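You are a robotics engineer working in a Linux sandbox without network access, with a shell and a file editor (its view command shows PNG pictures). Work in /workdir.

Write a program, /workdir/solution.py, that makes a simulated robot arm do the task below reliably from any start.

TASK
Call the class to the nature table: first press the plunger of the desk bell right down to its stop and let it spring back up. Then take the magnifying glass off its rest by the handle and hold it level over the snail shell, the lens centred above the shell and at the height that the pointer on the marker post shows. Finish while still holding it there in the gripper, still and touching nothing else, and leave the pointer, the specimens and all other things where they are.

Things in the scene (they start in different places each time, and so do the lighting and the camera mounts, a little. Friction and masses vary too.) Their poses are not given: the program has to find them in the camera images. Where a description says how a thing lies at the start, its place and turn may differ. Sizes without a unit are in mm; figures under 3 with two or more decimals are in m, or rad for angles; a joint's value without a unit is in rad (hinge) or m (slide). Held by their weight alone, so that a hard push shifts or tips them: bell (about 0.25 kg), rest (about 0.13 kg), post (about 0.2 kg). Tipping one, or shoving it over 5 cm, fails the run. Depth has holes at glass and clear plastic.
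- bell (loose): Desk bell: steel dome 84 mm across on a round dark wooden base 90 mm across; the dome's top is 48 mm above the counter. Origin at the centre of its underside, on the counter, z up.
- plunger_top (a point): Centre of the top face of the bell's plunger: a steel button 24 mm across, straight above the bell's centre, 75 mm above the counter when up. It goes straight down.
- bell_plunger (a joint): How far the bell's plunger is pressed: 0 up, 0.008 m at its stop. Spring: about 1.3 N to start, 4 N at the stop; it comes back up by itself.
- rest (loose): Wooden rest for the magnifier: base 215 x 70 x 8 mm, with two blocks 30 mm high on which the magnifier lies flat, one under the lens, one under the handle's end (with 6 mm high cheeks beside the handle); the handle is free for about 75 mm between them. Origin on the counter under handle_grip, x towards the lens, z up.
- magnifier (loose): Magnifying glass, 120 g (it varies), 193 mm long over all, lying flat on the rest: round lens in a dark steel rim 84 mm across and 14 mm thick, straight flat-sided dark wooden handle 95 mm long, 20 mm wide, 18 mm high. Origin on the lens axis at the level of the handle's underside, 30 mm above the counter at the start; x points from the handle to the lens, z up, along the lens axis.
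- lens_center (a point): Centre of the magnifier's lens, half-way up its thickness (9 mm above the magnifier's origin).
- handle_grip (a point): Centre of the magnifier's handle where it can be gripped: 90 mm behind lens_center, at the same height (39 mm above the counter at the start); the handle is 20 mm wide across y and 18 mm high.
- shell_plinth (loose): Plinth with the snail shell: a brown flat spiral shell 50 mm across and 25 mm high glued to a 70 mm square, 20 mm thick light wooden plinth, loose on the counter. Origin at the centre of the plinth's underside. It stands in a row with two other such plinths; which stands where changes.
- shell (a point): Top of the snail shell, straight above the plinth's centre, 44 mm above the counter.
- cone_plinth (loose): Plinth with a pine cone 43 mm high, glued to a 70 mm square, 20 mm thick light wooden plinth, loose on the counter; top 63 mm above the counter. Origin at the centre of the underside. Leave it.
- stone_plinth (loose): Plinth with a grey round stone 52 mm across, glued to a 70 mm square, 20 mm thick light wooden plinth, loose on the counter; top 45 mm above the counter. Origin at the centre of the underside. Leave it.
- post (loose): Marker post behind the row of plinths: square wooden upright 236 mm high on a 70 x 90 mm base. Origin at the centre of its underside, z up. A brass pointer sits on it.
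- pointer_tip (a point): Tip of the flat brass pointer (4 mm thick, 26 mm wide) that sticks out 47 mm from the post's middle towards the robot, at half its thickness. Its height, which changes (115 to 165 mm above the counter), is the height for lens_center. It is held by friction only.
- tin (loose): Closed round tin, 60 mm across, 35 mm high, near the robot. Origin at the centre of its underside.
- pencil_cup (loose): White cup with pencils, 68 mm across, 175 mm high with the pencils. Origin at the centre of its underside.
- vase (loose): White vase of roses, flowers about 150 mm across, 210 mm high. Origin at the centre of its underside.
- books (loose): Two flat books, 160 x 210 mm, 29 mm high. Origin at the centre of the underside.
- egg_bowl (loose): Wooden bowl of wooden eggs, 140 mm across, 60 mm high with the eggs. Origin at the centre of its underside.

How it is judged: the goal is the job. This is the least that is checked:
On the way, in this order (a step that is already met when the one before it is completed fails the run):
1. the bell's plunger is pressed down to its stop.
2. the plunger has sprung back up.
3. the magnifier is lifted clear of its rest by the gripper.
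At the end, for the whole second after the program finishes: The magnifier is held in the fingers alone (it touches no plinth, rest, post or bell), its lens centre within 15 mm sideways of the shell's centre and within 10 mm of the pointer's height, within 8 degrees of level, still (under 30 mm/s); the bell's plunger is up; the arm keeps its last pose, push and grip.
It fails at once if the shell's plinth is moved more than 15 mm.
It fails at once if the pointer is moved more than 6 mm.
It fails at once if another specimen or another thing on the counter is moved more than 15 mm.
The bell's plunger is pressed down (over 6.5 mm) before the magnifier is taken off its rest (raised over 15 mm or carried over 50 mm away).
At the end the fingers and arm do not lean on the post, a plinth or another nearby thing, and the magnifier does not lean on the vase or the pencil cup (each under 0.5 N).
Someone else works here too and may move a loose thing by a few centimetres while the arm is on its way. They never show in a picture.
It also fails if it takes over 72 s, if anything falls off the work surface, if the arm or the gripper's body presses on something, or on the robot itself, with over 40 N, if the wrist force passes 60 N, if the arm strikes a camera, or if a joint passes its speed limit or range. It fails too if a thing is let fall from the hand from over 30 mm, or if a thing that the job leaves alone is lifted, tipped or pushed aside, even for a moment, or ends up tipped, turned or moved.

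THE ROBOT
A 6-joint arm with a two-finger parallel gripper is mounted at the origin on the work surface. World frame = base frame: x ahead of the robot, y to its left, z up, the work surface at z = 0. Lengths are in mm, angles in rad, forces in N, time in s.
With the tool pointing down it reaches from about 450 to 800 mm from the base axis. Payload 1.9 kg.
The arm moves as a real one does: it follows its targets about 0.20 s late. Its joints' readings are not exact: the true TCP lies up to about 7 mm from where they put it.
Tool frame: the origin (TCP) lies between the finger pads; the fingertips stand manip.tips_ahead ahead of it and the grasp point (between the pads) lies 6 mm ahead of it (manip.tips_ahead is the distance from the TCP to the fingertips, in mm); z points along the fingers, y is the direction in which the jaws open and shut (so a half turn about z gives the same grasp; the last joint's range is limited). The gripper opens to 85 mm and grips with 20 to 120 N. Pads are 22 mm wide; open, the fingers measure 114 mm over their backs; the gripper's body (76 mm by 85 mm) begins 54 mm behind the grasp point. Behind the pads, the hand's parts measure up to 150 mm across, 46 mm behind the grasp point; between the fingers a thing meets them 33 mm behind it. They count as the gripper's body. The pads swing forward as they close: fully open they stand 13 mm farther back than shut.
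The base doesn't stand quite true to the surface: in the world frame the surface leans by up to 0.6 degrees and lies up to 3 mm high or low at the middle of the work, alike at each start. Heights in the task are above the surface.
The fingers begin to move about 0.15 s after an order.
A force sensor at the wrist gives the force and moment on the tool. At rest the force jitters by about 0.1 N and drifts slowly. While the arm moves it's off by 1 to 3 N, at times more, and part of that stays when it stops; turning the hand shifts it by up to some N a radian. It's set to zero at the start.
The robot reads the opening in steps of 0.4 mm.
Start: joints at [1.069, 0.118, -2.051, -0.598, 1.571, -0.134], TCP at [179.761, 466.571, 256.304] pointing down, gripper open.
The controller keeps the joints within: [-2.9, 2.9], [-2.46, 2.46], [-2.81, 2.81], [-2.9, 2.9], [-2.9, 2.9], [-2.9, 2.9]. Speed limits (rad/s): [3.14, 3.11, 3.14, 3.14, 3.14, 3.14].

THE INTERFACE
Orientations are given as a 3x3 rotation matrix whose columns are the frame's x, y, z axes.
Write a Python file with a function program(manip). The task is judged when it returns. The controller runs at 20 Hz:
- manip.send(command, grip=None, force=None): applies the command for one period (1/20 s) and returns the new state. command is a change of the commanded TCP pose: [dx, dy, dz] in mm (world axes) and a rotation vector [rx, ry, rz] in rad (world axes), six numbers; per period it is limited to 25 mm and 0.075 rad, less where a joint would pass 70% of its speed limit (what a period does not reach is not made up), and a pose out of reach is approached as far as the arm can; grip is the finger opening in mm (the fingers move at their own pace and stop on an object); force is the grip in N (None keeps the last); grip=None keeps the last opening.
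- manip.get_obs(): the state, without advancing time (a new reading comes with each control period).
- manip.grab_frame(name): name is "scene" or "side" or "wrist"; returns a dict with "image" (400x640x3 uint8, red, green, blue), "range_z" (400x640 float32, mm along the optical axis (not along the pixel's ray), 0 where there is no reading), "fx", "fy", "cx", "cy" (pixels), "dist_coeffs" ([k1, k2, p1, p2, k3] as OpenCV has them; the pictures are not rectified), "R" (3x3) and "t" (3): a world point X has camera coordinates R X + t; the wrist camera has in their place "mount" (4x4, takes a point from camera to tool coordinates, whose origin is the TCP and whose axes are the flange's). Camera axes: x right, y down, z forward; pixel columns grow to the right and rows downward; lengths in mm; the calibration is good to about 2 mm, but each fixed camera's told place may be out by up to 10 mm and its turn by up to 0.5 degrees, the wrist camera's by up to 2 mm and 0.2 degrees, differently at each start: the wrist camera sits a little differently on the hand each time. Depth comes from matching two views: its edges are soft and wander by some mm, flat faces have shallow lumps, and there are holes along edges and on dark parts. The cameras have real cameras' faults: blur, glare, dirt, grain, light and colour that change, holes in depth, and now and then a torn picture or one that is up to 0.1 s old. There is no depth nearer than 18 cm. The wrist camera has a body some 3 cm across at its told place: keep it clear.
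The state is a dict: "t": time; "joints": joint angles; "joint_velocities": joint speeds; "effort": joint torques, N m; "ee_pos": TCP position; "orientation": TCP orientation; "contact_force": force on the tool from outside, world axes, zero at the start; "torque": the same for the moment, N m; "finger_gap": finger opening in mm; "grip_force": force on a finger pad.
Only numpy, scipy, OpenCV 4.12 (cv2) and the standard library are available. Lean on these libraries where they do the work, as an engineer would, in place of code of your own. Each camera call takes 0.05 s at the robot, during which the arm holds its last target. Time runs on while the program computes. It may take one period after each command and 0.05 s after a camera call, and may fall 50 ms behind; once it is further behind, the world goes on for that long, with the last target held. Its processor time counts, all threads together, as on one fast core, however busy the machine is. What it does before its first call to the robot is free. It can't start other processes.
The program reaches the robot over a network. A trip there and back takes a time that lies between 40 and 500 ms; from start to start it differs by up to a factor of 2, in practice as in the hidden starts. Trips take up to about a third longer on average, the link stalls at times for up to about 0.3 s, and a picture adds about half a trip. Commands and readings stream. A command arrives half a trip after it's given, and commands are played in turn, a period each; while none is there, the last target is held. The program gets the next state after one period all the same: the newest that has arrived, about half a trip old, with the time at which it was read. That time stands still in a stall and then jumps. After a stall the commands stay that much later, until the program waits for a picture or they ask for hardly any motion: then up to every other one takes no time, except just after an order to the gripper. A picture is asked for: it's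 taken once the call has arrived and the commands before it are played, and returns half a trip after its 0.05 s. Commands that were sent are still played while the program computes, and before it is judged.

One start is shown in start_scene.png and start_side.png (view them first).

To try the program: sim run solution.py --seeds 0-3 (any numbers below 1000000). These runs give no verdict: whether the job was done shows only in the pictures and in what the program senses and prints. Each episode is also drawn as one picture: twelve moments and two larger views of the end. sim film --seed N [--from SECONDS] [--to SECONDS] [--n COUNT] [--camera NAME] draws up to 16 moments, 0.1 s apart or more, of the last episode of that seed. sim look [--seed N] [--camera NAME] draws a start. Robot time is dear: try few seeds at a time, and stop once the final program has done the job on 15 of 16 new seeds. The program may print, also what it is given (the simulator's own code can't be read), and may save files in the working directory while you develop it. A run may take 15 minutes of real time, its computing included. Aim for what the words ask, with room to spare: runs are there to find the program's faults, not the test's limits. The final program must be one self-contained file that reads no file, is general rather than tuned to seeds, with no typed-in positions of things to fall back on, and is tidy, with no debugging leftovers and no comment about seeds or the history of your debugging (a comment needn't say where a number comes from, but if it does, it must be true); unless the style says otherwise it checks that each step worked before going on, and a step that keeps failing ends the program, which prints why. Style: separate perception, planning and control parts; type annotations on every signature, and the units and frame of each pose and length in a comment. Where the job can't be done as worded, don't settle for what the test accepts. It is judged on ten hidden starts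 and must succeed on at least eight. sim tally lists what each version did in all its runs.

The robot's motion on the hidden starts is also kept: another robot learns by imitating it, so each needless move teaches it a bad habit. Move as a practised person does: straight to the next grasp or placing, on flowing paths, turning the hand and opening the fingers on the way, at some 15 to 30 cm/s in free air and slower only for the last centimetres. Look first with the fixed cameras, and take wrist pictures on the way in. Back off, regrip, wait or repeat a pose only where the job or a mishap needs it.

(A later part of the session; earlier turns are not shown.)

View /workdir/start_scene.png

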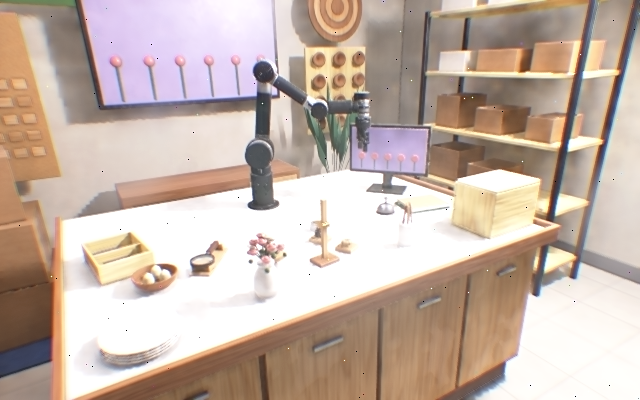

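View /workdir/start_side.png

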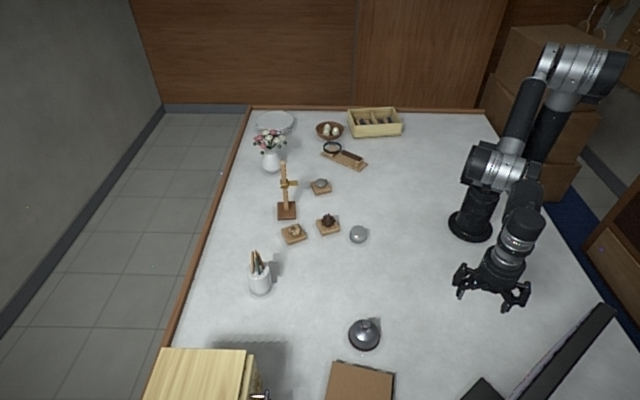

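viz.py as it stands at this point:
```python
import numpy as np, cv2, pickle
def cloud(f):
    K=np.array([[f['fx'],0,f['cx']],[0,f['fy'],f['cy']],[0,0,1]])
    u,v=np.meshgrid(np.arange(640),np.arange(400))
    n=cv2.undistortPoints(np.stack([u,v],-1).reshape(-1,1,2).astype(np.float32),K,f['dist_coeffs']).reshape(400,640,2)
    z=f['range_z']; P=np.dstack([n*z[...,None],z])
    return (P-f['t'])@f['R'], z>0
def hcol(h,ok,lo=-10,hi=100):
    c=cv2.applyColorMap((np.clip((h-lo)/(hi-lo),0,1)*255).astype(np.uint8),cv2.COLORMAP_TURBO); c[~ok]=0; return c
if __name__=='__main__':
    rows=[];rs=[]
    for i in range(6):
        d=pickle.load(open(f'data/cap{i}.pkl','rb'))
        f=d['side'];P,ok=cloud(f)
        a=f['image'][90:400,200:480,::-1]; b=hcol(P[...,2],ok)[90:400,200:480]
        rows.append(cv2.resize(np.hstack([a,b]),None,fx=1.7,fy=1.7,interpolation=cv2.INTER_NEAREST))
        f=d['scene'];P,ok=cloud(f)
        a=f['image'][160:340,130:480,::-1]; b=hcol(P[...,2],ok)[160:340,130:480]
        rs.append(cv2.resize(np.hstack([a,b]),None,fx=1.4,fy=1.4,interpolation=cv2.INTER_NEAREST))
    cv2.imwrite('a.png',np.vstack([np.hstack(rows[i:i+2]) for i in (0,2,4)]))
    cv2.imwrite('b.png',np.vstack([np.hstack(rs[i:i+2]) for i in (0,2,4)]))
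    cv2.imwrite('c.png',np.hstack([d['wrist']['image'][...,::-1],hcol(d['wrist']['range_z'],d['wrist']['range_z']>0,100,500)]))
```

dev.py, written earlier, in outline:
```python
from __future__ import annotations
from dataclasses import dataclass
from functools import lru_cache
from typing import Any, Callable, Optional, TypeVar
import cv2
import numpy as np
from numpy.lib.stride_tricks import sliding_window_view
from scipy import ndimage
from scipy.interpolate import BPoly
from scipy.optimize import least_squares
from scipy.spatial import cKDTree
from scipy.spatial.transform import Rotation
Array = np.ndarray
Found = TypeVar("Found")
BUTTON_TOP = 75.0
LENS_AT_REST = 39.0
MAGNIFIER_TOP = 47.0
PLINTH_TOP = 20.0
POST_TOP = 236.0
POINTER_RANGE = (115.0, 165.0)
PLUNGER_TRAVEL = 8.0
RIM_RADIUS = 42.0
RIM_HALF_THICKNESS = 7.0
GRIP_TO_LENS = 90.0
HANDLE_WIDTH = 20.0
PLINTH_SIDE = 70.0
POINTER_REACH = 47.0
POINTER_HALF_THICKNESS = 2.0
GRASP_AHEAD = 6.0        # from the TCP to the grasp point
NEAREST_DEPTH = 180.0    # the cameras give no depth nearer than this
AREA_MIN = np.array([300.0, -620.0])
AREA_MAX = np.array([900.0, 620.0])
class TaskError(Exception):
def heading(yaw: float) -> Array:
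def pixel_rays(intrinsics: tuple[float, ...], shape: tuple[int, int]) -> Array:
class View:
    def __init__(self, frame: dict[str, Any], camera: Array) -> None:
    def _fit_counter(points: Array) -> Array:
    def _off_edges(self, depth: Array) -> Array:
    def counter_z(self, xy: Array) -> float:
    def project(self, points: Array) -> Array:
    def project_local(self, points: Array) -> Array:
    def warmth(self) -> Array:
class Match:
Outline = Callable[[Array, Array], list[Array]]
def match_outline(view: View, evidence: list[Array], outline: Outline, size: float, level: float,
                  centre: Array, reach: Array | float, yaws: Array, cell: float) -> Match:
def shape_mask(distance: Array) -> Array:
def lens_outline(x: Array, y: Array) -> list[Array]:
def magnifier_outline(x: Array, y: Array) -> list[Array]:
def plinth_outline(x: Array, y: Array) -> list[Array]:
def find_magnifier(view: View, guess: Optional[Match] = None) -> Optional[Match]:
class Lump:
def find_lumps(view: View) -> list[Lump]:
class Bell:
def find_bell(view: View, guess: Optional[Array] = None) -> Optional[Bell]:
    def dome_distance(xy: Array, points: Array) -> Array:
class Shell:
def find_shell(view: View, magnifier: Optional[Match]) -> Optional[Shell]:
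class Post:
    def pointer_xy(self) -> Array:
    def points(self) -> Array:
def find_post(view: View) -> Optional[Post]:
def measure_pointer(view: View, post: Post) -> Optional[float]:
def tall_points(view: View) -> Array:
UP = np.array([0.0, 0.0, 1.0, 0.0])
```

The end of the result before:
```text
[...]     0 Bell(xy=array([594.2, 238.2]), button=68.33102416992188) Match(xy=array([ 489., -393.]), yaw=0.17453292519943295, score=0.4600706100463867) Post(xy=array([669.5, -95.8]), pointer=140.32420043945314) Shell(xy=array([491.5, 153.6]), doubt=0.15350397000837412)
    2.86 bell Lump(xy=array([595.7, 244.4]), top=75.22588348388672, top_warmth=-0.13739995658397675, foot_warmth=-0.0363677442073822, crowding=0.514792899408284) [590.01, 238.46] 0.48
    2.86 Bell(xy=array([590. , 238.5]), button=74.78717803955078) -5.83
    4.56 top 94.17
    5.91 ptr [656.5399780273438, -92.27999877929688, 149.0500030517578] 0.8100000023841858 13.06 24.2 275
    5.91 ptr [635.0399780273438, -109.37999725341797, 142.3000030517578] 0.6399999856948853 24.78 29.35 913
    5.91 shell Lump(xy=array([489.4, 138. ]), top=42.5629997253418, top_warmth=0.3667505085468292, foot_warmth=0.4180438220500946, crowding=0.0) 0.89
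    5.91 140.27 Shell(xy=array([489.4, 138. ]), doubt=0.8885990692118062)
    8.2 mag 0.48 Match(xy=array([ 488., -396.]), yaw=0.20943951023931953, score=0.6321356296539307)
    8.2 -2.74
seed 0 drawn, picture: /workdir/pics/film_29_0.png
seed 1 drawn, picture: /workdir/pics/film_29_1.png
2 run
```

```bash
cd /workdir; cat > v4.py <<'E'
from viz import *
import sys
np.set_printoptions(precision=1,suppress=True,linewidth=170)
rows=[]
for k in sys.argv[1:]:
    L=pickle.load(open(f'data/run{k}.pkl','rb'));p0=L['start']['ee_pos']
    for tg,o,g in L['steps']:
        p=p0+tg[:3]
        if min(p[2],o['ee_pos'][2])<112 and (g==0 or p[2]<50): print('%.2f'%o['t'],p,o['ee_pos']-p,'z %.1f'%o['ee_pos'][2],o['contact_force'],'%.1f %.0f'%(o['finger_gap'],o['grip_force']))
    F=L['frames']
    for f in F: print(f['name'],'%.2f %.2f'%(f['before']['t'],f['after']['t']),f['before']['ee_pos'],f['after']['ee_pos'])
    W=[f for f in F if f['name']=='wrist'][1:]
    W=[W[i] for i in(0,1,2,4,5,6)]
    rows+=[np.hstack([f['image'][...,::-1] for f in W[i:i+3]]) for i in(0,3)]
    if len(rows)==2: ex=np.hstack([hcol(W[2]['range_z'],W[2]['range_z']>0,150,350),hcol(W[4]['range_z'],W[4]['range_z']>0,150,350),F[-1]['image'][...,::-1]])
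cv2.imwrite('a.png',np.vstack(rows+[ex]))
E
python3 v4.py 56554 56594
```

View /workdir/a.png

```text
4.92 [ 584.6 -275.5  107.8] [-2.2  0.1 34.9] z 142.7 [ 6.6 -7.5  0.6] 0.0 0
4.97 [ 584.6 -275.5  103.4] [-1.7 -0.3 34.9] z 138.3 [ 6.5 -8.2  0.3] 0.0 0
5.03 [ 584.6 -275.5  100.5] [-1.3 -0.5 32.2] z 132.7 [ 6.7 -8.   0.3] 0.0 0
5.08 [ 584.6 -275.5   98.3] [-1.  -0.7 27.9] z 126.2 [ 6.5 -8.4 -0.5] 0.0 0
5.12 [ 584.6 -275.5   97.1] [-0.9 -0.7 22.6] z 119.6 [ 5.8 -8.  -0.7] 0.0 0
5.17 [ 584.6 -275.5   95.9] [-1.  -0.7 17.7] z 113.6 [ 6.2 -8.7 -0.7] 0.0 0
5.22 [ 584.6 -275.5   94.7] [-1.  -0.7 13.7] z 108.4 [ 7.1 -8.2 -0.4] 0.0 0
5.28 [ 584.6 -275.5   93.5] [-1.  -0.7 10.9] z 104.4 [ 6.5 -8.2 -0.7] 0.0 0
5.33 [ 584.6 -275.5   92.3] [-0.9 -0.7  9.2] z 101.4 [ 6.4 -7.7 -1.2] 0.0 0
5.38 [ 584.6 -275.5   91.1] [-0.8 -0.8  8.5] z 99.5 [ 5.5 -7.1  1.4] -0.0 1
5.42 [ 584.6 -275.5   89.9] [-0.6 -1.   8.6] z 98.5 [ 5.5 -7.3  1.6] -0.0 1
5.47 [ 584.6 -275.5   88.7] [-0.3 -1.1  8.6] z 97.2 [ 5.5 -7.3  2.4] -0.0 1
5.53 [ 584.6 -275.5   87.5] [-0.2 -1.2  8.7] z 96.2 [ 5.6 -7.6  2.9] -0.0 1
5.58 [ 584.6 -275.5   86.9] [-0.1 -1.2  8.1] z 95.0 [ 5.4 -7.2  3.1] -0.0 2
5.62 [ 584.6 -275.5   86.3] [-0.1 -1.2  7.5] z 93.8 [ 5.2 -8.3  3.4] -0.0 2
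5.67 [ 584.6 -275.5   85.7] [ 0.1 -1.2  7. ] z 92.7 [ 1.8 -7.6 13.5] 0.0 7
5.72 [ 584.6 -275.5   85.7] [ 0.8 -1.4  7. ] z 92.6 [ 3.  -6.9 17.5] 0.0 8
5.78 [ 584.6 -275.5   85.7] [ 1.3 -1.5  6.9] z 92.5 [ 1.2 -6.1 22. ] 0.0 11
5.83 [ 584.6 -275.5   85.7] [ 1.7 -1.6  6.8] z 92.5 [ 0.5 -5.5 25.2] 0.0 13
5.88 [ 584.6 -275.5   85.7] [ 2.  -1.8  6.7] z 92.4 [ 0.2 -5.1 28.3] 0.0 14
5.92 [ 584.6 -275.5   87.2] [ 2.3 -1.9  5.1] z 92.4 [-0.2 -4.9 30.3] 0.0 15
5.97 [ 584.6 -275.5   88.9] [ 2.4 -1.9  3.5] z 92.3 [-0.5 -4.9 31.2] 0.0 16
6.03 [ 584.6 -275.5   92.9] [ 2.5 -2.  -0.6] z 92.3 [-0.6 -4.6 31.5] 0.0 16
6.08 [ 584.6 -275.5   98.4] [ 2.6 -2.  -6.1] z 92.3 [-0.7 -4.7 31.4] 0.0 16
6.12 [ 584.6 -275.5  105.6] [  2.6  -2.  -13.3] z 92.3 [-0.6 -4.7 31.2] 0.0 16
6.17 [ 584.1 -274.6  114.3] [  3.1  -2.8 -21.9] z 92.3 [-0.5 -4.7 31.2] 0.0 16
6.22 [ 582.6 -271.8  124. ] [  4.5  -5.6 -31.4] z 92.6 [ 8.2 -9.5 19.3] 0.0 10
6.28 [ 580.3 -266.5  134.3] [  5.8 -10.3 -41.4] z 92.9 [ 8.1 -8.8  5.6] 0.0 3
6.33 [ 577.5 -258.7  144.7] [  7.1 -17.2 -50.7] z 94.0 [ 7.2 -8.5  2.8] 0.0 2
6.38 [ 574.8 -249.3  154.3] [  8.8 -25.9 -56.5] z 97.8 [ 7.6 -8.8  0.7] 0.0 1
6.42 [ 572.5 -239.   162.8] [ 10.5 -35.3 -58.5] z 104.3 [ 6.  -8.2 -1.5] 0.0 0
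10.04 [473.3 212.5  45.7] [-0.6  5.2 51.1] z 96.7 [  5.3 -11.7  -0.2] 49.9 0
10.09 [473.3 212.5  42. ] [-0.7  4.6 46.2] z 88.2 [  5.6 -12.2   0.2] 49.9 0
10.14 [473.3 212.5  40.4] [-0.7  4.1 39.2] z 79.7 [  5.3 -11.9  -0.7] 49.9 0
10.19 [473.3 212.5  38.9] [-0.8  3.8 32.3] z 71.2 [  4.8 -11.6   0. ] 49.9 0
10.24 [473.3 212.5  38.9] [-1.   3.5 24.4] z 63.3 [  4.4 -11.5   0.1] 49.9 0
10.29 [473.3 212.5  38.9] [-1.3  3.3 17.3] z 56.2 [  5.3 -12.3  -0.3] 49.9 0
10.34 [473.3 212.5  38.9] [-1.7  3.1 11.4] z 50.3 [  4.9 -12.6  -1. ] 49.9 0
10.39 [473.3 212.5  38.9] [-2.1  2.9  6.9] z 45.8 [  5.1 -11.9  -1.1] 49.9 0
10.44 [473.3 212.5  38.9] [-2.2  2.6  3.9] z 42.8 [  4.9 -11.7  -0.6] 49.9 0
10.49 [473.3 212.5  38.9] [-2.1  2.1  2.1] z 41.0 [  5.2 -12.3  -0.5] 49.9 0
10.54 [473.3 212.5  38.9] [-1.8  1.7  1.4] z 40.3 [  5.2 -12.4  -0.2] 49.9 0
10.59 [473.3 212.5  38.9] [-1.5  1.3  1.1] z 40.0 [  5.3 -12.2   0.1] 49.9 0
10.64 [473.3 212.5  38.9] [-1.2  1.   1. ] z 39.9 [  5.3 -12.7   0. ] 49.9 0
10.69 [473.3 212.5  38.9] [-1.   0.7  1. ] z 39.9 [  5.4 -12.4   0.2] 49.9 0
10.97 [473.3 212.5  38.9] [-0.4  0.1  0.4] z 39.4 [  5.2 -12.4  -0. ] 49.9 0
11.03 [473.3 212.5  38.9] [-0.3  0.1  0.5] z 39.4 [  5.2 -12.3  -0. ] 49.9 0
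11.07 [473.3 212.5  38.9] [-0.2  0.1  0.5] z 39.4 [  5.1 -12.2  -0.3] 49.9 0
11.12 [473.3 212.5  38.9] [-0.1  0.1  0.5] z 39.4 [  5.1 -12.4  -0.2] 49.9 0
11.18 [473.3 212.5  38.9] [-0.   0.1  0.5] z 39.4 [  4.9 -12.4  -0.3] 49.9 0
11.22 [473.3 212.5  38.9] [-0.   0.1  0.5] z 39.4 [  5.1 -12.3  -0.3] 44.0 0
11.28 [473.3 212.5  38.9] [0.  0.2 0.5] z 39.4 [  4.9 -12.3  -0.4] 36.8 0
11.32 [473.3 212.5  38.9] [0.  0.2 0.5] z 39.4 [  4.9 -12.3  -0.4] 29.1 0
11.38 [473.3 212.5  38.9] [0.  0.2 0.5] z 39.4 [  5.4 -10.9   0.2] 21.8 1
11.43 [473.3 212.5  38.9] [0.3 0.2 0.7] z 39.6 [  4.4 -12.5   1. ] 18.9 78
11.47 [473.3 212.5  38.9] [0.3 0.2 0.7] z 39.6 [  4.9 -12.4   0.4] 18.9 78
11.53 [473.3 212.5  38.9] [0.4 0.3 0.8] z 39.7 [  4.9 -12.4   0.5] 18.9 78
11.57 [473.3 212.5  38.9] [0.3 0.2 0.8] z 39.7 [  4.9 -12.4   0.6] 18.9 78
11.62 [473.3 212.5  38.9] [0.3 0.3 0.8] z 39.7 [  4.8 -12.4   0.6] 18.9 78
12.20 [473.3 212.5  40.5] [ 0.3  0.3 -0.8] z 39.7 [  5.  -12.4   0.6] 18.9 78
12.25 [473.3 212.5  42.1] [ 0.3  0.3 -2.4] z 39.7 [  5.  -12.4   0.5] 18.9 78
12.30 [473.3 212.5  46.1] [ 0.3  0.3 -6.4] z 39.7 [  4.9 -12.3   0.4] 18.9 78
12.35 [473.3 212.5  51.6] [  0.3   0.3 -11.9] z 39.7 [  5.  -12.4   0.4] 18.9 78
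12.40 [473.3 212.5  58.7] [  0.3   0.3 -19.1] z 39.7 [  4.9 -12.4   0.6] 18.9 78
12.45 [473.3 212.5  67.4] [  0.2   0.2 -27.8] z 39.6 [  6.  -12.    1.7] 18.9 78
12.50 [473.3 212.5  77.7] [ -0.3   0.1 -37.6] z 40.1 [  5.4 -12.   -2. ] 18.9 78
12.55 [473.2 212.5  89.6] [ -0.4   0.  -47.3] z 42.3 [  5.  -12.   -1.9] 18.9 78
12.60 [472.4 211.9 102.8] [  0.7   0.7 -56. ] z 46.8 [  5.4 -11.8  -1.7] 18.9 78
12.65 [470.6 210.6 116.2] [  3.1   2.2 -63.1] z 53.1 [  5.5 -12.1  -1.6] 18.9 78
12.70 [467.6 208.5 128.8] [  6.4   4.4 -68.3] z 60.5 [  5.2 -12.9  -1.7] 18.9 78
12.75 [463.4 205.5 140.1] [ 10.5   7.4 -71. ] z 69.1 [  4.6 -12.5  -1.2] 18.9 78
12.80 [458.3 201.8 150.1] [ 15.1  10.8 -71.1] z 79.0 [  5.  -11.8  -1.9] 18.9 78
12.85 [452.5 197.7 158.7] [ 20.2  14.5 -68.5] z 90.2 [  4.8 -12.1  -1.6] 18.9 78
12.90 [446.3 193.3 166.2] [ 25.6  18.1 -63.5] z 102.7 [  4.9 -12.2  -2.2] 18.9 78
side 0.00 0.15 [179.7 466.4 255.8] [179.7 466.4 255.8]
wrist 0.15 0.35 [179.7 466.4 255.8] [179.7 466.4 255.8]
wrist 4.38 4.58 [ 578.  -265.8  182.8] [ 581.2 -274.5  158.6]
wrist 8.03 8.23 [551.8  94.7 229.4] [539.4 133.9 224. ]
wrist 9.08 9.29 [480.2 216.5 182.6] [474.1 220.4 155.8]
wrist 10.69 10.93 [472.3 213.2  39.9] [472.6 212.6  39.3]
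wrist 11.62 11.82 [473.6 212.8  39.7] [473.6 212.8  39.7]
side 11.82 12.03 [473.6 212.8  39.7] [473.6 212.8  39.7]
wrist 13.55 13.75 [406.3 163.6 198.3] [394.8 156.  190.2]
wrist 14.60 14.82 [392.1 154.7 156.5] [391.9 154.6 156.1]
side 14.82 15.02 [391.9 154.6 156.1] [391.9 154.4 155.9]
3.41 [590.  238.5 107.7] [ 4.7 -0.4 35. ] z 142.7 [-2.2 -1.   0.9] 0.0 0
3.45 [590.  238.5 103.3] [ 4.1 -0.5 35.8] z 139.1 [-2.7 -0.7  1. ] 0.0 0
3.50 [590.  238.5 100.4] [ 3.3 -0.8 33.2] z 133.6 [-2.8 -0.7 -0.1] 0.0 0
3.55 [590.  238.5  98.2] [ 2.4 -1.  29.1] z 127.3 [-2.7 -0.6 -0.3] 0.0 0
3.60 [590.  238.5  97. ] [ 1.7 -1.2 23.8] z 120.8 [-2.7 -1.2 -0.8] 0.0 0
3.65 [590.  238.5  95.8] [ 1.2 -1.4 19. ] z 114.7 [-2.9 -0.8 -0.8] 0.0 0
3.71 [590.  238.5  94.6] [ 0.8 -1.5 14. ] z 108.6 [-2.6 -0.8 -0.7] 0.0 0
3.76 [590.  238.5  93.4] [ 0.6 -1.5 11.1] z 104.5 [-2.5 -0.5 -1. ] 0.0 0
3.80 [590.  238.5  92.2] [ 0.5 -1.5  9.8] z 101.9 [-2.4 -0.7 -0.4] 0.0 0
3.86 [590.  238.5  91. ] [ 0.6 -1.5  8.5] z 99.5 [-2.8 -0.9 -0.3] 0.0 0
3.91 [590.  238.5  89.8] [ 0.8 -1.5  8.2] z 98.0 [-3.1 -0.9  0.2] 0.0 0
3.95 [590.  238.5  88.6] [ 0.9 -1.4  8.4] z 97.0 [-2.9 -1.2 -0. ] 0.0 0
4.00 [590.  238.5  87.4] [ 1.  -1.2  8.5] z 95.9 [-3.1 -1.4  1.3] 0.0 1
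4.06 [590.  238.5  86.8] [ 1.  -0.9  7.9] z 94.7 [-2.6 -1.4  1.9] 0.0 1
4.11 [590.  238.5  86.2] [ 1.  -0.6  7.3] z 93.5 [-2.2 -1.4  2. ] 0.0 1
4.15 [590.  238.5  85.6] [ 0.9 -0.4  6.9] z 92.5 [-2.4 -1.7  2.8] 0.0 1
4.21 [590.  238.5  85. ] [ 0.8 -0.2  6. ] z 91.0 [-2.1 -1.9  2.9] 0.0 2
4.26 [590.  238.5  84.4] [ 0.7 -0.1  5.5] z 89.9 [-2.1 -2.   3.5] 0.0 2
4.31 [590.  238.5  83.8] [0.7 0.  5.1] z 88.9 [-2.  -1.7  4.4] 0.0 3
4.36 [590.  238.5  83.2] [1.  0.2 5.5] z 88.7 [-5.2 -1.9 13.1] 0.0 7
4.41 [590.  238.5  83.2] [1.3 0.4 5.5] z 88.7 [-5.4 -2.3 14.4] 0.0 7
4.45 [590.  238.5  83.2] [1.5 0.6 5.4] z 88.6 [-6.  -2.6 16.9] 0.0 8
4.50 [590.  238.5  83.2] [1.8 0.7 5.4] z 88.5 [-6.2 -2.6 19.7] 0.0 10
4.56 [590.  238.5  83.2] [2.1 0.8 5.3] z 88.5 [-6.7 -2.5 22.6] 0.0 11
4.61 [590.  238.5  84.7] [2.3 0.9 3.7] z 88.4 [-7.1 -2.7 24.3] 0.0 12
4.65 [590.  238.5  86.4] [2.4 1.  2. ] z 88.4 [-7.2 -2.9 25. ] 0.0 12
4.71 [590.  238.5  90.5] [ 2.5  1.  -2. ] z 88.4 [-7.3 -2.9 25.2] 0.0 13
4.76 [590.  238.5  96. ] [ 2.5  1.  -7.6] z 88.4 [-7.3 -2.7 25.2] 0.0 13
4.80 [590.  238.4 103.2] [  2.5   1.1 -14.8] z 88.4 [-7.2 -2.6 25.2] 0.0 13
4.85 [590.  237.1 111.9] [  2.5   2.4 -23.5] z 88.4 [-7.1 -2.6 25. ] 0.0 13
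4.91 [589.9 233.1 121.2] [  2.3   6.3 -32.4] z 88.7 [-0.7 -0.2 11.3] 0.0 6
4.95 [589.5 226.4 130.5] [  1.7  12.7 -41.5] z 89.0 [-1.9 -1.   2.9] 0.0 2
5.01 [588.7 217.2 139.7] [  0.9  21.5 -48.5] z 91.2 [-2.  -0.6  2.1] 0.0 1
5.06 [587.6 206.4 148.3] [  1.   32.  -52.5] z 95.8 [-2.8 -0.6  0.3] 0.0 1
5.10 [586.2 194.9 155.9] [  1.7  43.2 -54.6] z 101.3 [-2.6 -0.  -0.9] 0.0 0
5.16 [584.5 183.1 162.7] [  3.3  53.4 -51.5] z 111.2 [-3.  -0.5 -0. ] 0.0 0
9.11 [ 400.  -414.7   49.6] [ 0.6  1.3 46.2] z 95.8 [-5.5 -1.   0.3] 49.9 0
9.16 [ 400.  -414.7   45.5] [ 0.5  0.9 41.4] z 86.9 [-5.1 -0.6  0.4] 49.9 0
9.20 [ 400.  -414.7   43.9] [ 0.5  0.6 35.7] z 79.5 [-4.6 -0.4  0.5] 49.9 0
9.26 [ 400.  -414.7   42.3] [ 0.3  0.5 27.3] z 69.6 [-4.9 -0.3 -0. ] 49.9 0
9.31 [ 400.  -414.7   42.3] [ 0.1  0.6 19.6] z 61.9 [-4.8 -0.5 -0.5] 49.9 0
9.35 [ 400.  -414.7   42.3] [-0.1  0.8 14. ] z 56.3 [-5.3 -0.9 -0.4] 49.9 0
9.41 [ 400.  -414.7   42.3] [-0.3  1.1  8. ] z 50.2 [-5.1 -0.2 -1.1] 49.9 0
9.46 [ 400.  -414.7   42.3] [-0.5  1.2  4.5] z 46.7 [-5.  -0.3 -0.8] 49.9 0
9.51 [ 400.  -414.7   42.3] [-0.5  1.2  2.5] z 44.7 [-5.1 -0.5 -0.2] 49.9 0
9.55 [ 400.  -414.7   42.3] [-0.5  1.2  1.6] z 43.9 [-4.9 -0.2 -0. ] 49.9 0
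9.61 [ 400.  -414.7   42.3] [-0.4  1.   1.1] z 43.4 [-5.1 -0.3  0.2] 49.9 0
9.65 [ 400.  -414.7   42.3] [-0.3  0.9  1.1] z 43.3 [-4.9 -0.5  0.3] 49.9 0
9.71 [ 400.  -414.7   42.3] [-0.3  0.8  1. ] z 43.2 [-4.9 -0.3  0.4] 49.9 0
9.95 [ 400.  -414.7   42.3] [-0.4  0.9  0.3] z 42.6 [-5.3 -0.6  0.1] 49.9 0
9.99 [ 400.  -414.7   42.3] [-0.4  0.8  0.3] z 42.5 [-5.4 -0.6 -0.1] 49.9 0
10.04 [ 400.  -414.7   42.3] [-0.2  0.7  0.3] z 42.6 [-5.  -0.7  0.2] 49.9 0
10.10 [ 400.  -414.7   42.3] [-0.1  0.5  0.4] z 42.7 [-5.  -0.6  0.1] 49.9 0
10.15 [ 400.  -414.7   42.3] [-0.1  0.4  0.4] z 42.7 [-4.9 -0.7  0.2] 49.5 0
10.20 [ 400.  -414.7   42.3] [-0.   0.4  0.5] z 42.7 [-4.8 -0.7  0.2] 43.0 0
10.25 [ 400.  -414.7   42.3] [-0.   0.3  0.5] z 42.7 [-4.9 -0.7  0. ] 35.7 0
10.30 [ 400.  -414.7   42.3] [0.  0.3 0.5] z 42.7 [-4.9 -0.7  0.1] 28.0 0
10.34 [ 400.  -414.7   42.3] [0.  0.3 0.5] z 42.8 [-4.9 -0.7  0. ] 21.8 0
10.40 [ 400.  -414.7   42.3] [0.2 0.  0.8] z 43.0 [-4.7 -1.  -0.4] 18.9 78
10.45 [ 400.  -414.7   42.3] [0.2 0.  0.7] z 43.0 [-4.7 -0.6 -0.3] 18.9 78
10.50 [ 400.  -414.7   42.3] [0.2 0.  0.7] z 43.0 [-4.8 -0.6 -0.5] 18.9 78
10.55 [ 400.  -414.7   42.3] [0.2 0.  0.7] z 43.0 [-4.7 -0.6 -0.4] 18.9 78
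10.59 [ 400.  -414.7   42.3] [0.2 0.  0.8] z 43.0 [-4.8 -0.6 -0.5] 18.9 78
11.18 [ 400.  -414.7   43.8] [ 0.2  0.  -0.8] z 43.0 [-4.7 -0.6 -0.5] 18.9 78
11.22 [ 400.  -414.7   45.5] [ 0.2  0.  -2.5] z 43.0 [-4.8 -0.7 -0.5] 18.9 78
11.27 [ 400.  -414.7   49.5] [ 0.2  0.  -6.5] z 43.0 [-4.7 -0.6 -0.6] 18.9 78
11.32 [ 400.  -414.7   55. ] [  0.2   0.  -12. ] z 43.0 [-4.6 -0.7 -0.5] 18.9 78
11.37 [ 400.  -414.7   62.1] [  0.2   0.  -19.1] z 43.0 [-4.7 -0.6 -0.5] 18.9 78
11.43 [ 400.  -414.7   70.8] [  0.2   0.  -27.7] z 43.1 [-4.6 -0.7 -1.4] 18.9 78
11.47 [ 400.  -414.7   81.1] [  0.    0.3 -37.2] z 43.9 [-4.7 -0.9 -2.2] 18.9 78
11.53 [ 400.  -414.4   92.4] [ -0.1   0.1 -45.9] z 46.4 [-4.9 -1.  -2.7] 18.9 78
11.57 [ 400.2 -411.8  102. ] [ -0.2  -2.6 -50.9] z 51.1 [-5.2 -0.7 -2.5] 18.9 78
11.62 [ 400.5 -406.8  110.8] [ -0.3  -7.9 -54.3] z 56.5 [-5.8 -1.  -2.2] 18.9 78
11.67 [ 401.1 -399.2  119. ] [ -0.7 -15.7 -54.9] z 64.2 [-5.5 -1.4 -2.1] 18.9 78
11.72 [ 401.8 -389.1  126.6] [ -1.5 -25.8 -52.3] z 74.3 [-5.1 -1.3 -1.7] 18.9 78
11.78 [ 402.6 -377.5  133.2] [ -2.4 -37.2 -49.1] z 84.1 [-5.1 -0.8 -1.9] 18.9 78
11.82 [ 403.5 -365.4  138.6] [ -3.3 -49.  -44.1] z 94.5 [-5.  -1.3 -0.9] 18.9 78
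11.87 [ 404.3 -353.   143.2] [ -4.2 -59.6 -40.3] z 102.9 [-5.7 -1.8 -0.5] 18.9 78
side 0.00 0.14 [179.7 466.4 255.8] [179.7 466.4 255.8]
wrist 0.14 0.33 [179.7 466.4 255.8] [179.7 466.4 255.8]
wrist 2.86 3.05 [588.  240.9 183.7] [595.  238.3 158.9]
wrist 5.91 6.11 [561.4  72.5 203.4] [551.4  34.4 212.6]
wrist 8.20 8.41 [ 401.5 -398.2  181.5] [ 399.8 -407.4  155.8]
wrist 9.71 9.90 [ 399.7 -413.9   43.2] [ 399.6 -413.9   42.7]
wrist 10.59 10.81 [ 400.2 -414.7   43. ] [ 400.2 -414.7   43. ]
side 10.81 11.00 [ 400.2 -414.7   43. ] [ 400.2 -414.7   43. ]
wrist 13.72 13.93 [432.8  41.1 190.5] [436.3  62.  180.7]
wrist 14.78 14.98 [434.4  67.2 147.5] [434.3  67.3 147.1]
side 14.98 15.18 [434.3  67.3 147.1] [434.2  67.3 146.9]
```

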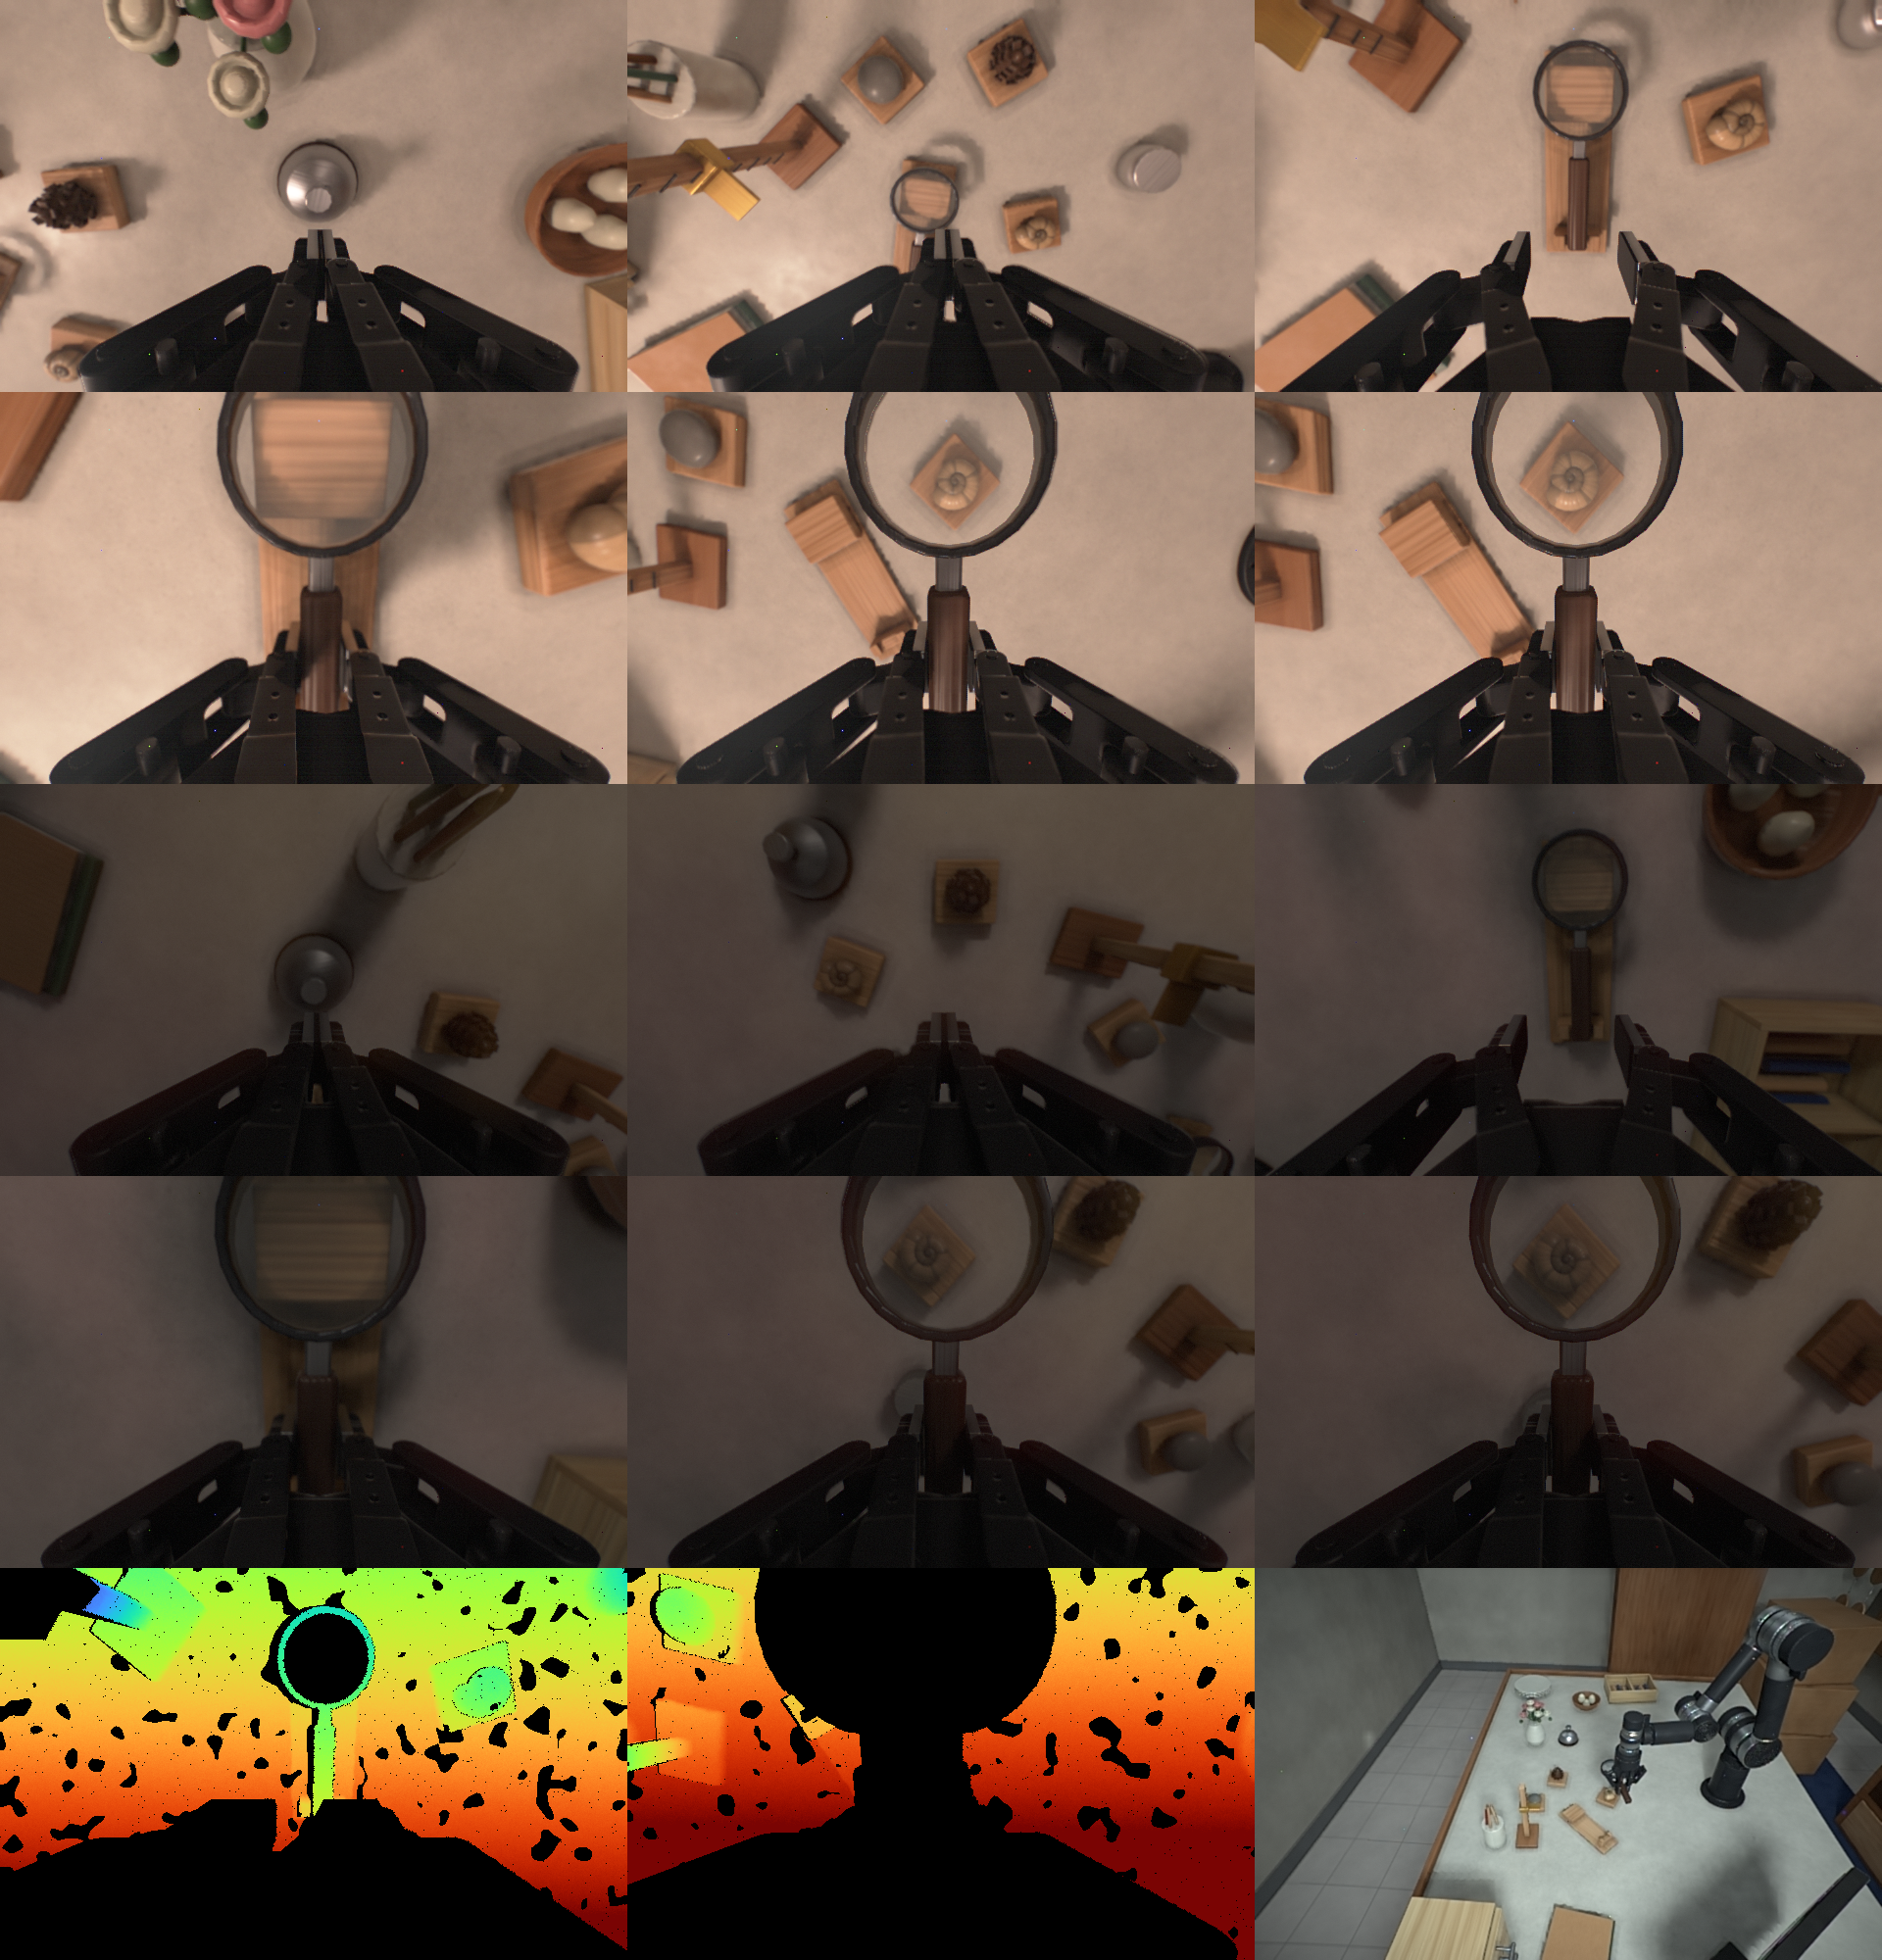

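```bash
cd /workdir; cat > t2.py <<'E'
import dev
from dev import *
import pickle,glob
np.set_printoptions(precision=1,suppress=True,linewidth=200)
def cam(f):
    T=np.eye(4);T[:3,:3]=f['R'].T;T[:3,3]=-f['R'].T@f['t'];return T
for k in(56554,56594):
    L=pickle.load(open(f'data/run{k}.pkl','rb'))
    print([(round(o['ee_pos'][2].item(),1),round(o['grip_force'],2)) for t,o,g in L['steps'] if 80<o['ee_pos'][2]<125 and o['finger_gap']<3])
    print(max(o['grip_force'] for t,o,g in L['steps'] if o['ee_pos'][2]>125 and o['finger_gap']<3))
    print([find_post(View(f,cam(f))) for f in L['frames'] if f['name']=='side'])
for fn in sorted(glob.glob('data/cap*')):
    d=pickle.load(open(fn,'rb'));o=[]
    for n in('side','side2','scene'):
        if n not in d: continue
        v=View(d[n],cam(d[n]));p=find_post(v)
        if p is None: o.append(None);continue
        P=v.points[v.usable];b=P[(np.abs(P[:,:2]-p.pointer_xy)<[12,25]).all(1)&(abs(P[:,2]-140)<40),2]
        o.append('%s %.1f n%d %s'%(n,p.pointer,len(b),np.percentile(b,[25,50,75,90]) if len(b) else ''))
    print(fn[8:-4],*o,sep=' | ')
E
python3 t2.py
```

```text
[(119.6, 0.0), (113.6, 0.0), (108.4, 0.0), (104.4, 0.0), (101.4, 0.0), (99.5, 0.81), (98.5, 0.99), (97.2, 1.19), (96.2, 1.37), (95.0, 1.57), (93.8, 1.77), (92.7, 7.34), (92.6, 8.45), (92.5, 10.98), (92.5, 12.67), (92.4, 14.13), (92.4, 15.11), (92.3, 15.58), (92.3, 15.77), (92.3, 15.73), (92.3, 15.71), (92.3, 15.71), (92.6, 9.85), (92.9, 2.78), (94.0, 1.69), (97.8, 1.05), (104.3, 0.0), (113.1, 0.0), (121.2, 0.0)]
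0.0
[Post(xy=array([680.5, 251.9]), pointer=149.56288146972656), Post(xy=array([488. , 232.2]), pointer=165.0), Post(xy=array([681.1, 250.6]), pointer=148.13068084716798)]
[(120.8, 0.0), (114.7, 0.0), (108.6, 0.0), (104.5, 0.0), (101.9, 0.0), (99.5, 0.0), (98.0, 0.0), (97.0, 0.16), (95.9, 0.75), (94.7, 0.96), (93.5, 1.15), (92.5, 1.32), (91.0, 1.57), (89.9, 1.76), (88.9, 2.5), (88.7, 6.7), (88.7, 7.14), (88.6, 8.49), (88.5, 9.82), (88.5, 11.37), (88.4, 12.17), (88.4, 12.5), (88.4, 12.69), (88.4, 12.61), (88.4, 12.63), (88.4, 12.59), (88.7, 5.61), (89.0, 1.88), (91.2, 1.48), (95.8, 0.7), (101.3, 0.0), (111.2, 0.0), (120.7, 0.0)]
0.0
[Post(xy=array([669.5, -95.8]), pointer=140.32420043945314), Post(xy=array([ 407.3, -398.4]), pointer=165.0), Post(xy=array([670.1, -95.6]), pointer=136.55570220947266)]
0 | side 124.9 n12 [119.2 124.2 127.  129.5] | side2 125.3 n7 [120.1 124.6 127.9 128.9] | scene 165.0 n0 
1 | side 133.2 n18 [130.8 132.7 135.6 137.8] | side2 134.8 n9 [132.8 135.8 137.1 137.7] | scene 165.0 n4 [129.5 130.1 131.8 134. ]
2 | side 140.3 n5 [135.6 140.2 142.9 143.7] | side2 165.0 n3 [138.7 139.6 140.1 140.4] | scene 165.0 n0 
3 | side 149.6 n29 [147.8 150.1 152.1 152.8] | side2 147.8 n14 [148.2 148.8 150.4 151.1] | scene 165.0 n1 [133.3 133.3 133.3 133.3]
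4 | side 149.9 n18 [146.3 151.  152.1 152.5] | side2 148.0 n16 [145.  148.6 150.1 150.4] | scene 165.0 n0 
5 | side 139.4 n40 [137.7 140.4 141.5 143. ] | side2 138.3 n42 [130.6 139.  140.5 141.3] | scene 165.0 n3 [153.6 158.6 160.1 161. ]
54365 | side 155.3 n16 [152.1 154.  158.  158.7] | scene 165.0 n0 
54990 | side 143.1 n31 [138.5 143.7 145.4 146.4] | scene 165.0 n1 [143.5 143.5 143.5 143.5]
55416 | side 143.0 n35 [142.7 144.3 145.2 146.7] | scene 140.7 n5 [140.4 141.  143.1 145.2]
55426 | side 135.1 n25 [134.5 136.2 137.1 138.6] | scene 165.0 n2 [137.8 138.7 139.6 140.2]
55743 | side 139.3 n15 [137.9 140.1 142.3 143.2] | scene 165.0 n1 [141.3 141.3 141.3 141.3]
55856 | side 119.1 n12 [112.1 118.  121.5 122.1] | scene 165.0 n0 
55868 | side 143.2 n32 [141.3 143.5 145.4 146.8] | scene 144.8 n6 [142.7 145.  147.2 147.7]
55971 | side 115.5 n16 [112.4 114.4 117.7 120.7] | scene 165.0 n1 [110. 110. 110. 110.]
56054 | side 123.0 n20 [115.9 122.7 125.3 126.7] | scene 165.0 n0 
56097 | side 122.1 n12 [121.  123.3 124.4 125.2] | scene 165.0 n0 
56301 | side 144.4 n15 [139.6 144.3 146.5 147.5] | scene 165.0 n3 [138.7 140.2 145.  147.9]
56909 | side 132.0 n11 [131.1 133.  135.3 136.8] | scene 165.0 n4 [132.4 134.  134.7 135.6]
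56940 | side 123.6 n14 [123.5 124.  125.7 126.7] | scene 165.0 n4 [123.1 123.8 124.1 124.3]
57306 | side 127.3 n9 [126.5 127.2 130.2 130.5] | scene 165.0 n3 [118.9 120.3 124.  126.2]
57418 | side 149.4 n5 [149.9 150.7 151.6 153.2] | scene 165.0 n4 [135.2 148.5 150.9 151.5]
57631 | side 130.8 n16 [124.5 131.6 133.5 134.6] | scene 165.0 n1 [126.9 126.9 126.9 126.9]
57936 | side 129.7 n13 [128.7 131.3 131.8 133.5] | scene 137.5 n5 [135.9 138.4 139.8 140.1]
58325 | side 139.3 n5 [138.2 138.9 142.  144.5] | scene 148.4 n6 [149.  150.  150.5 160.2]
```

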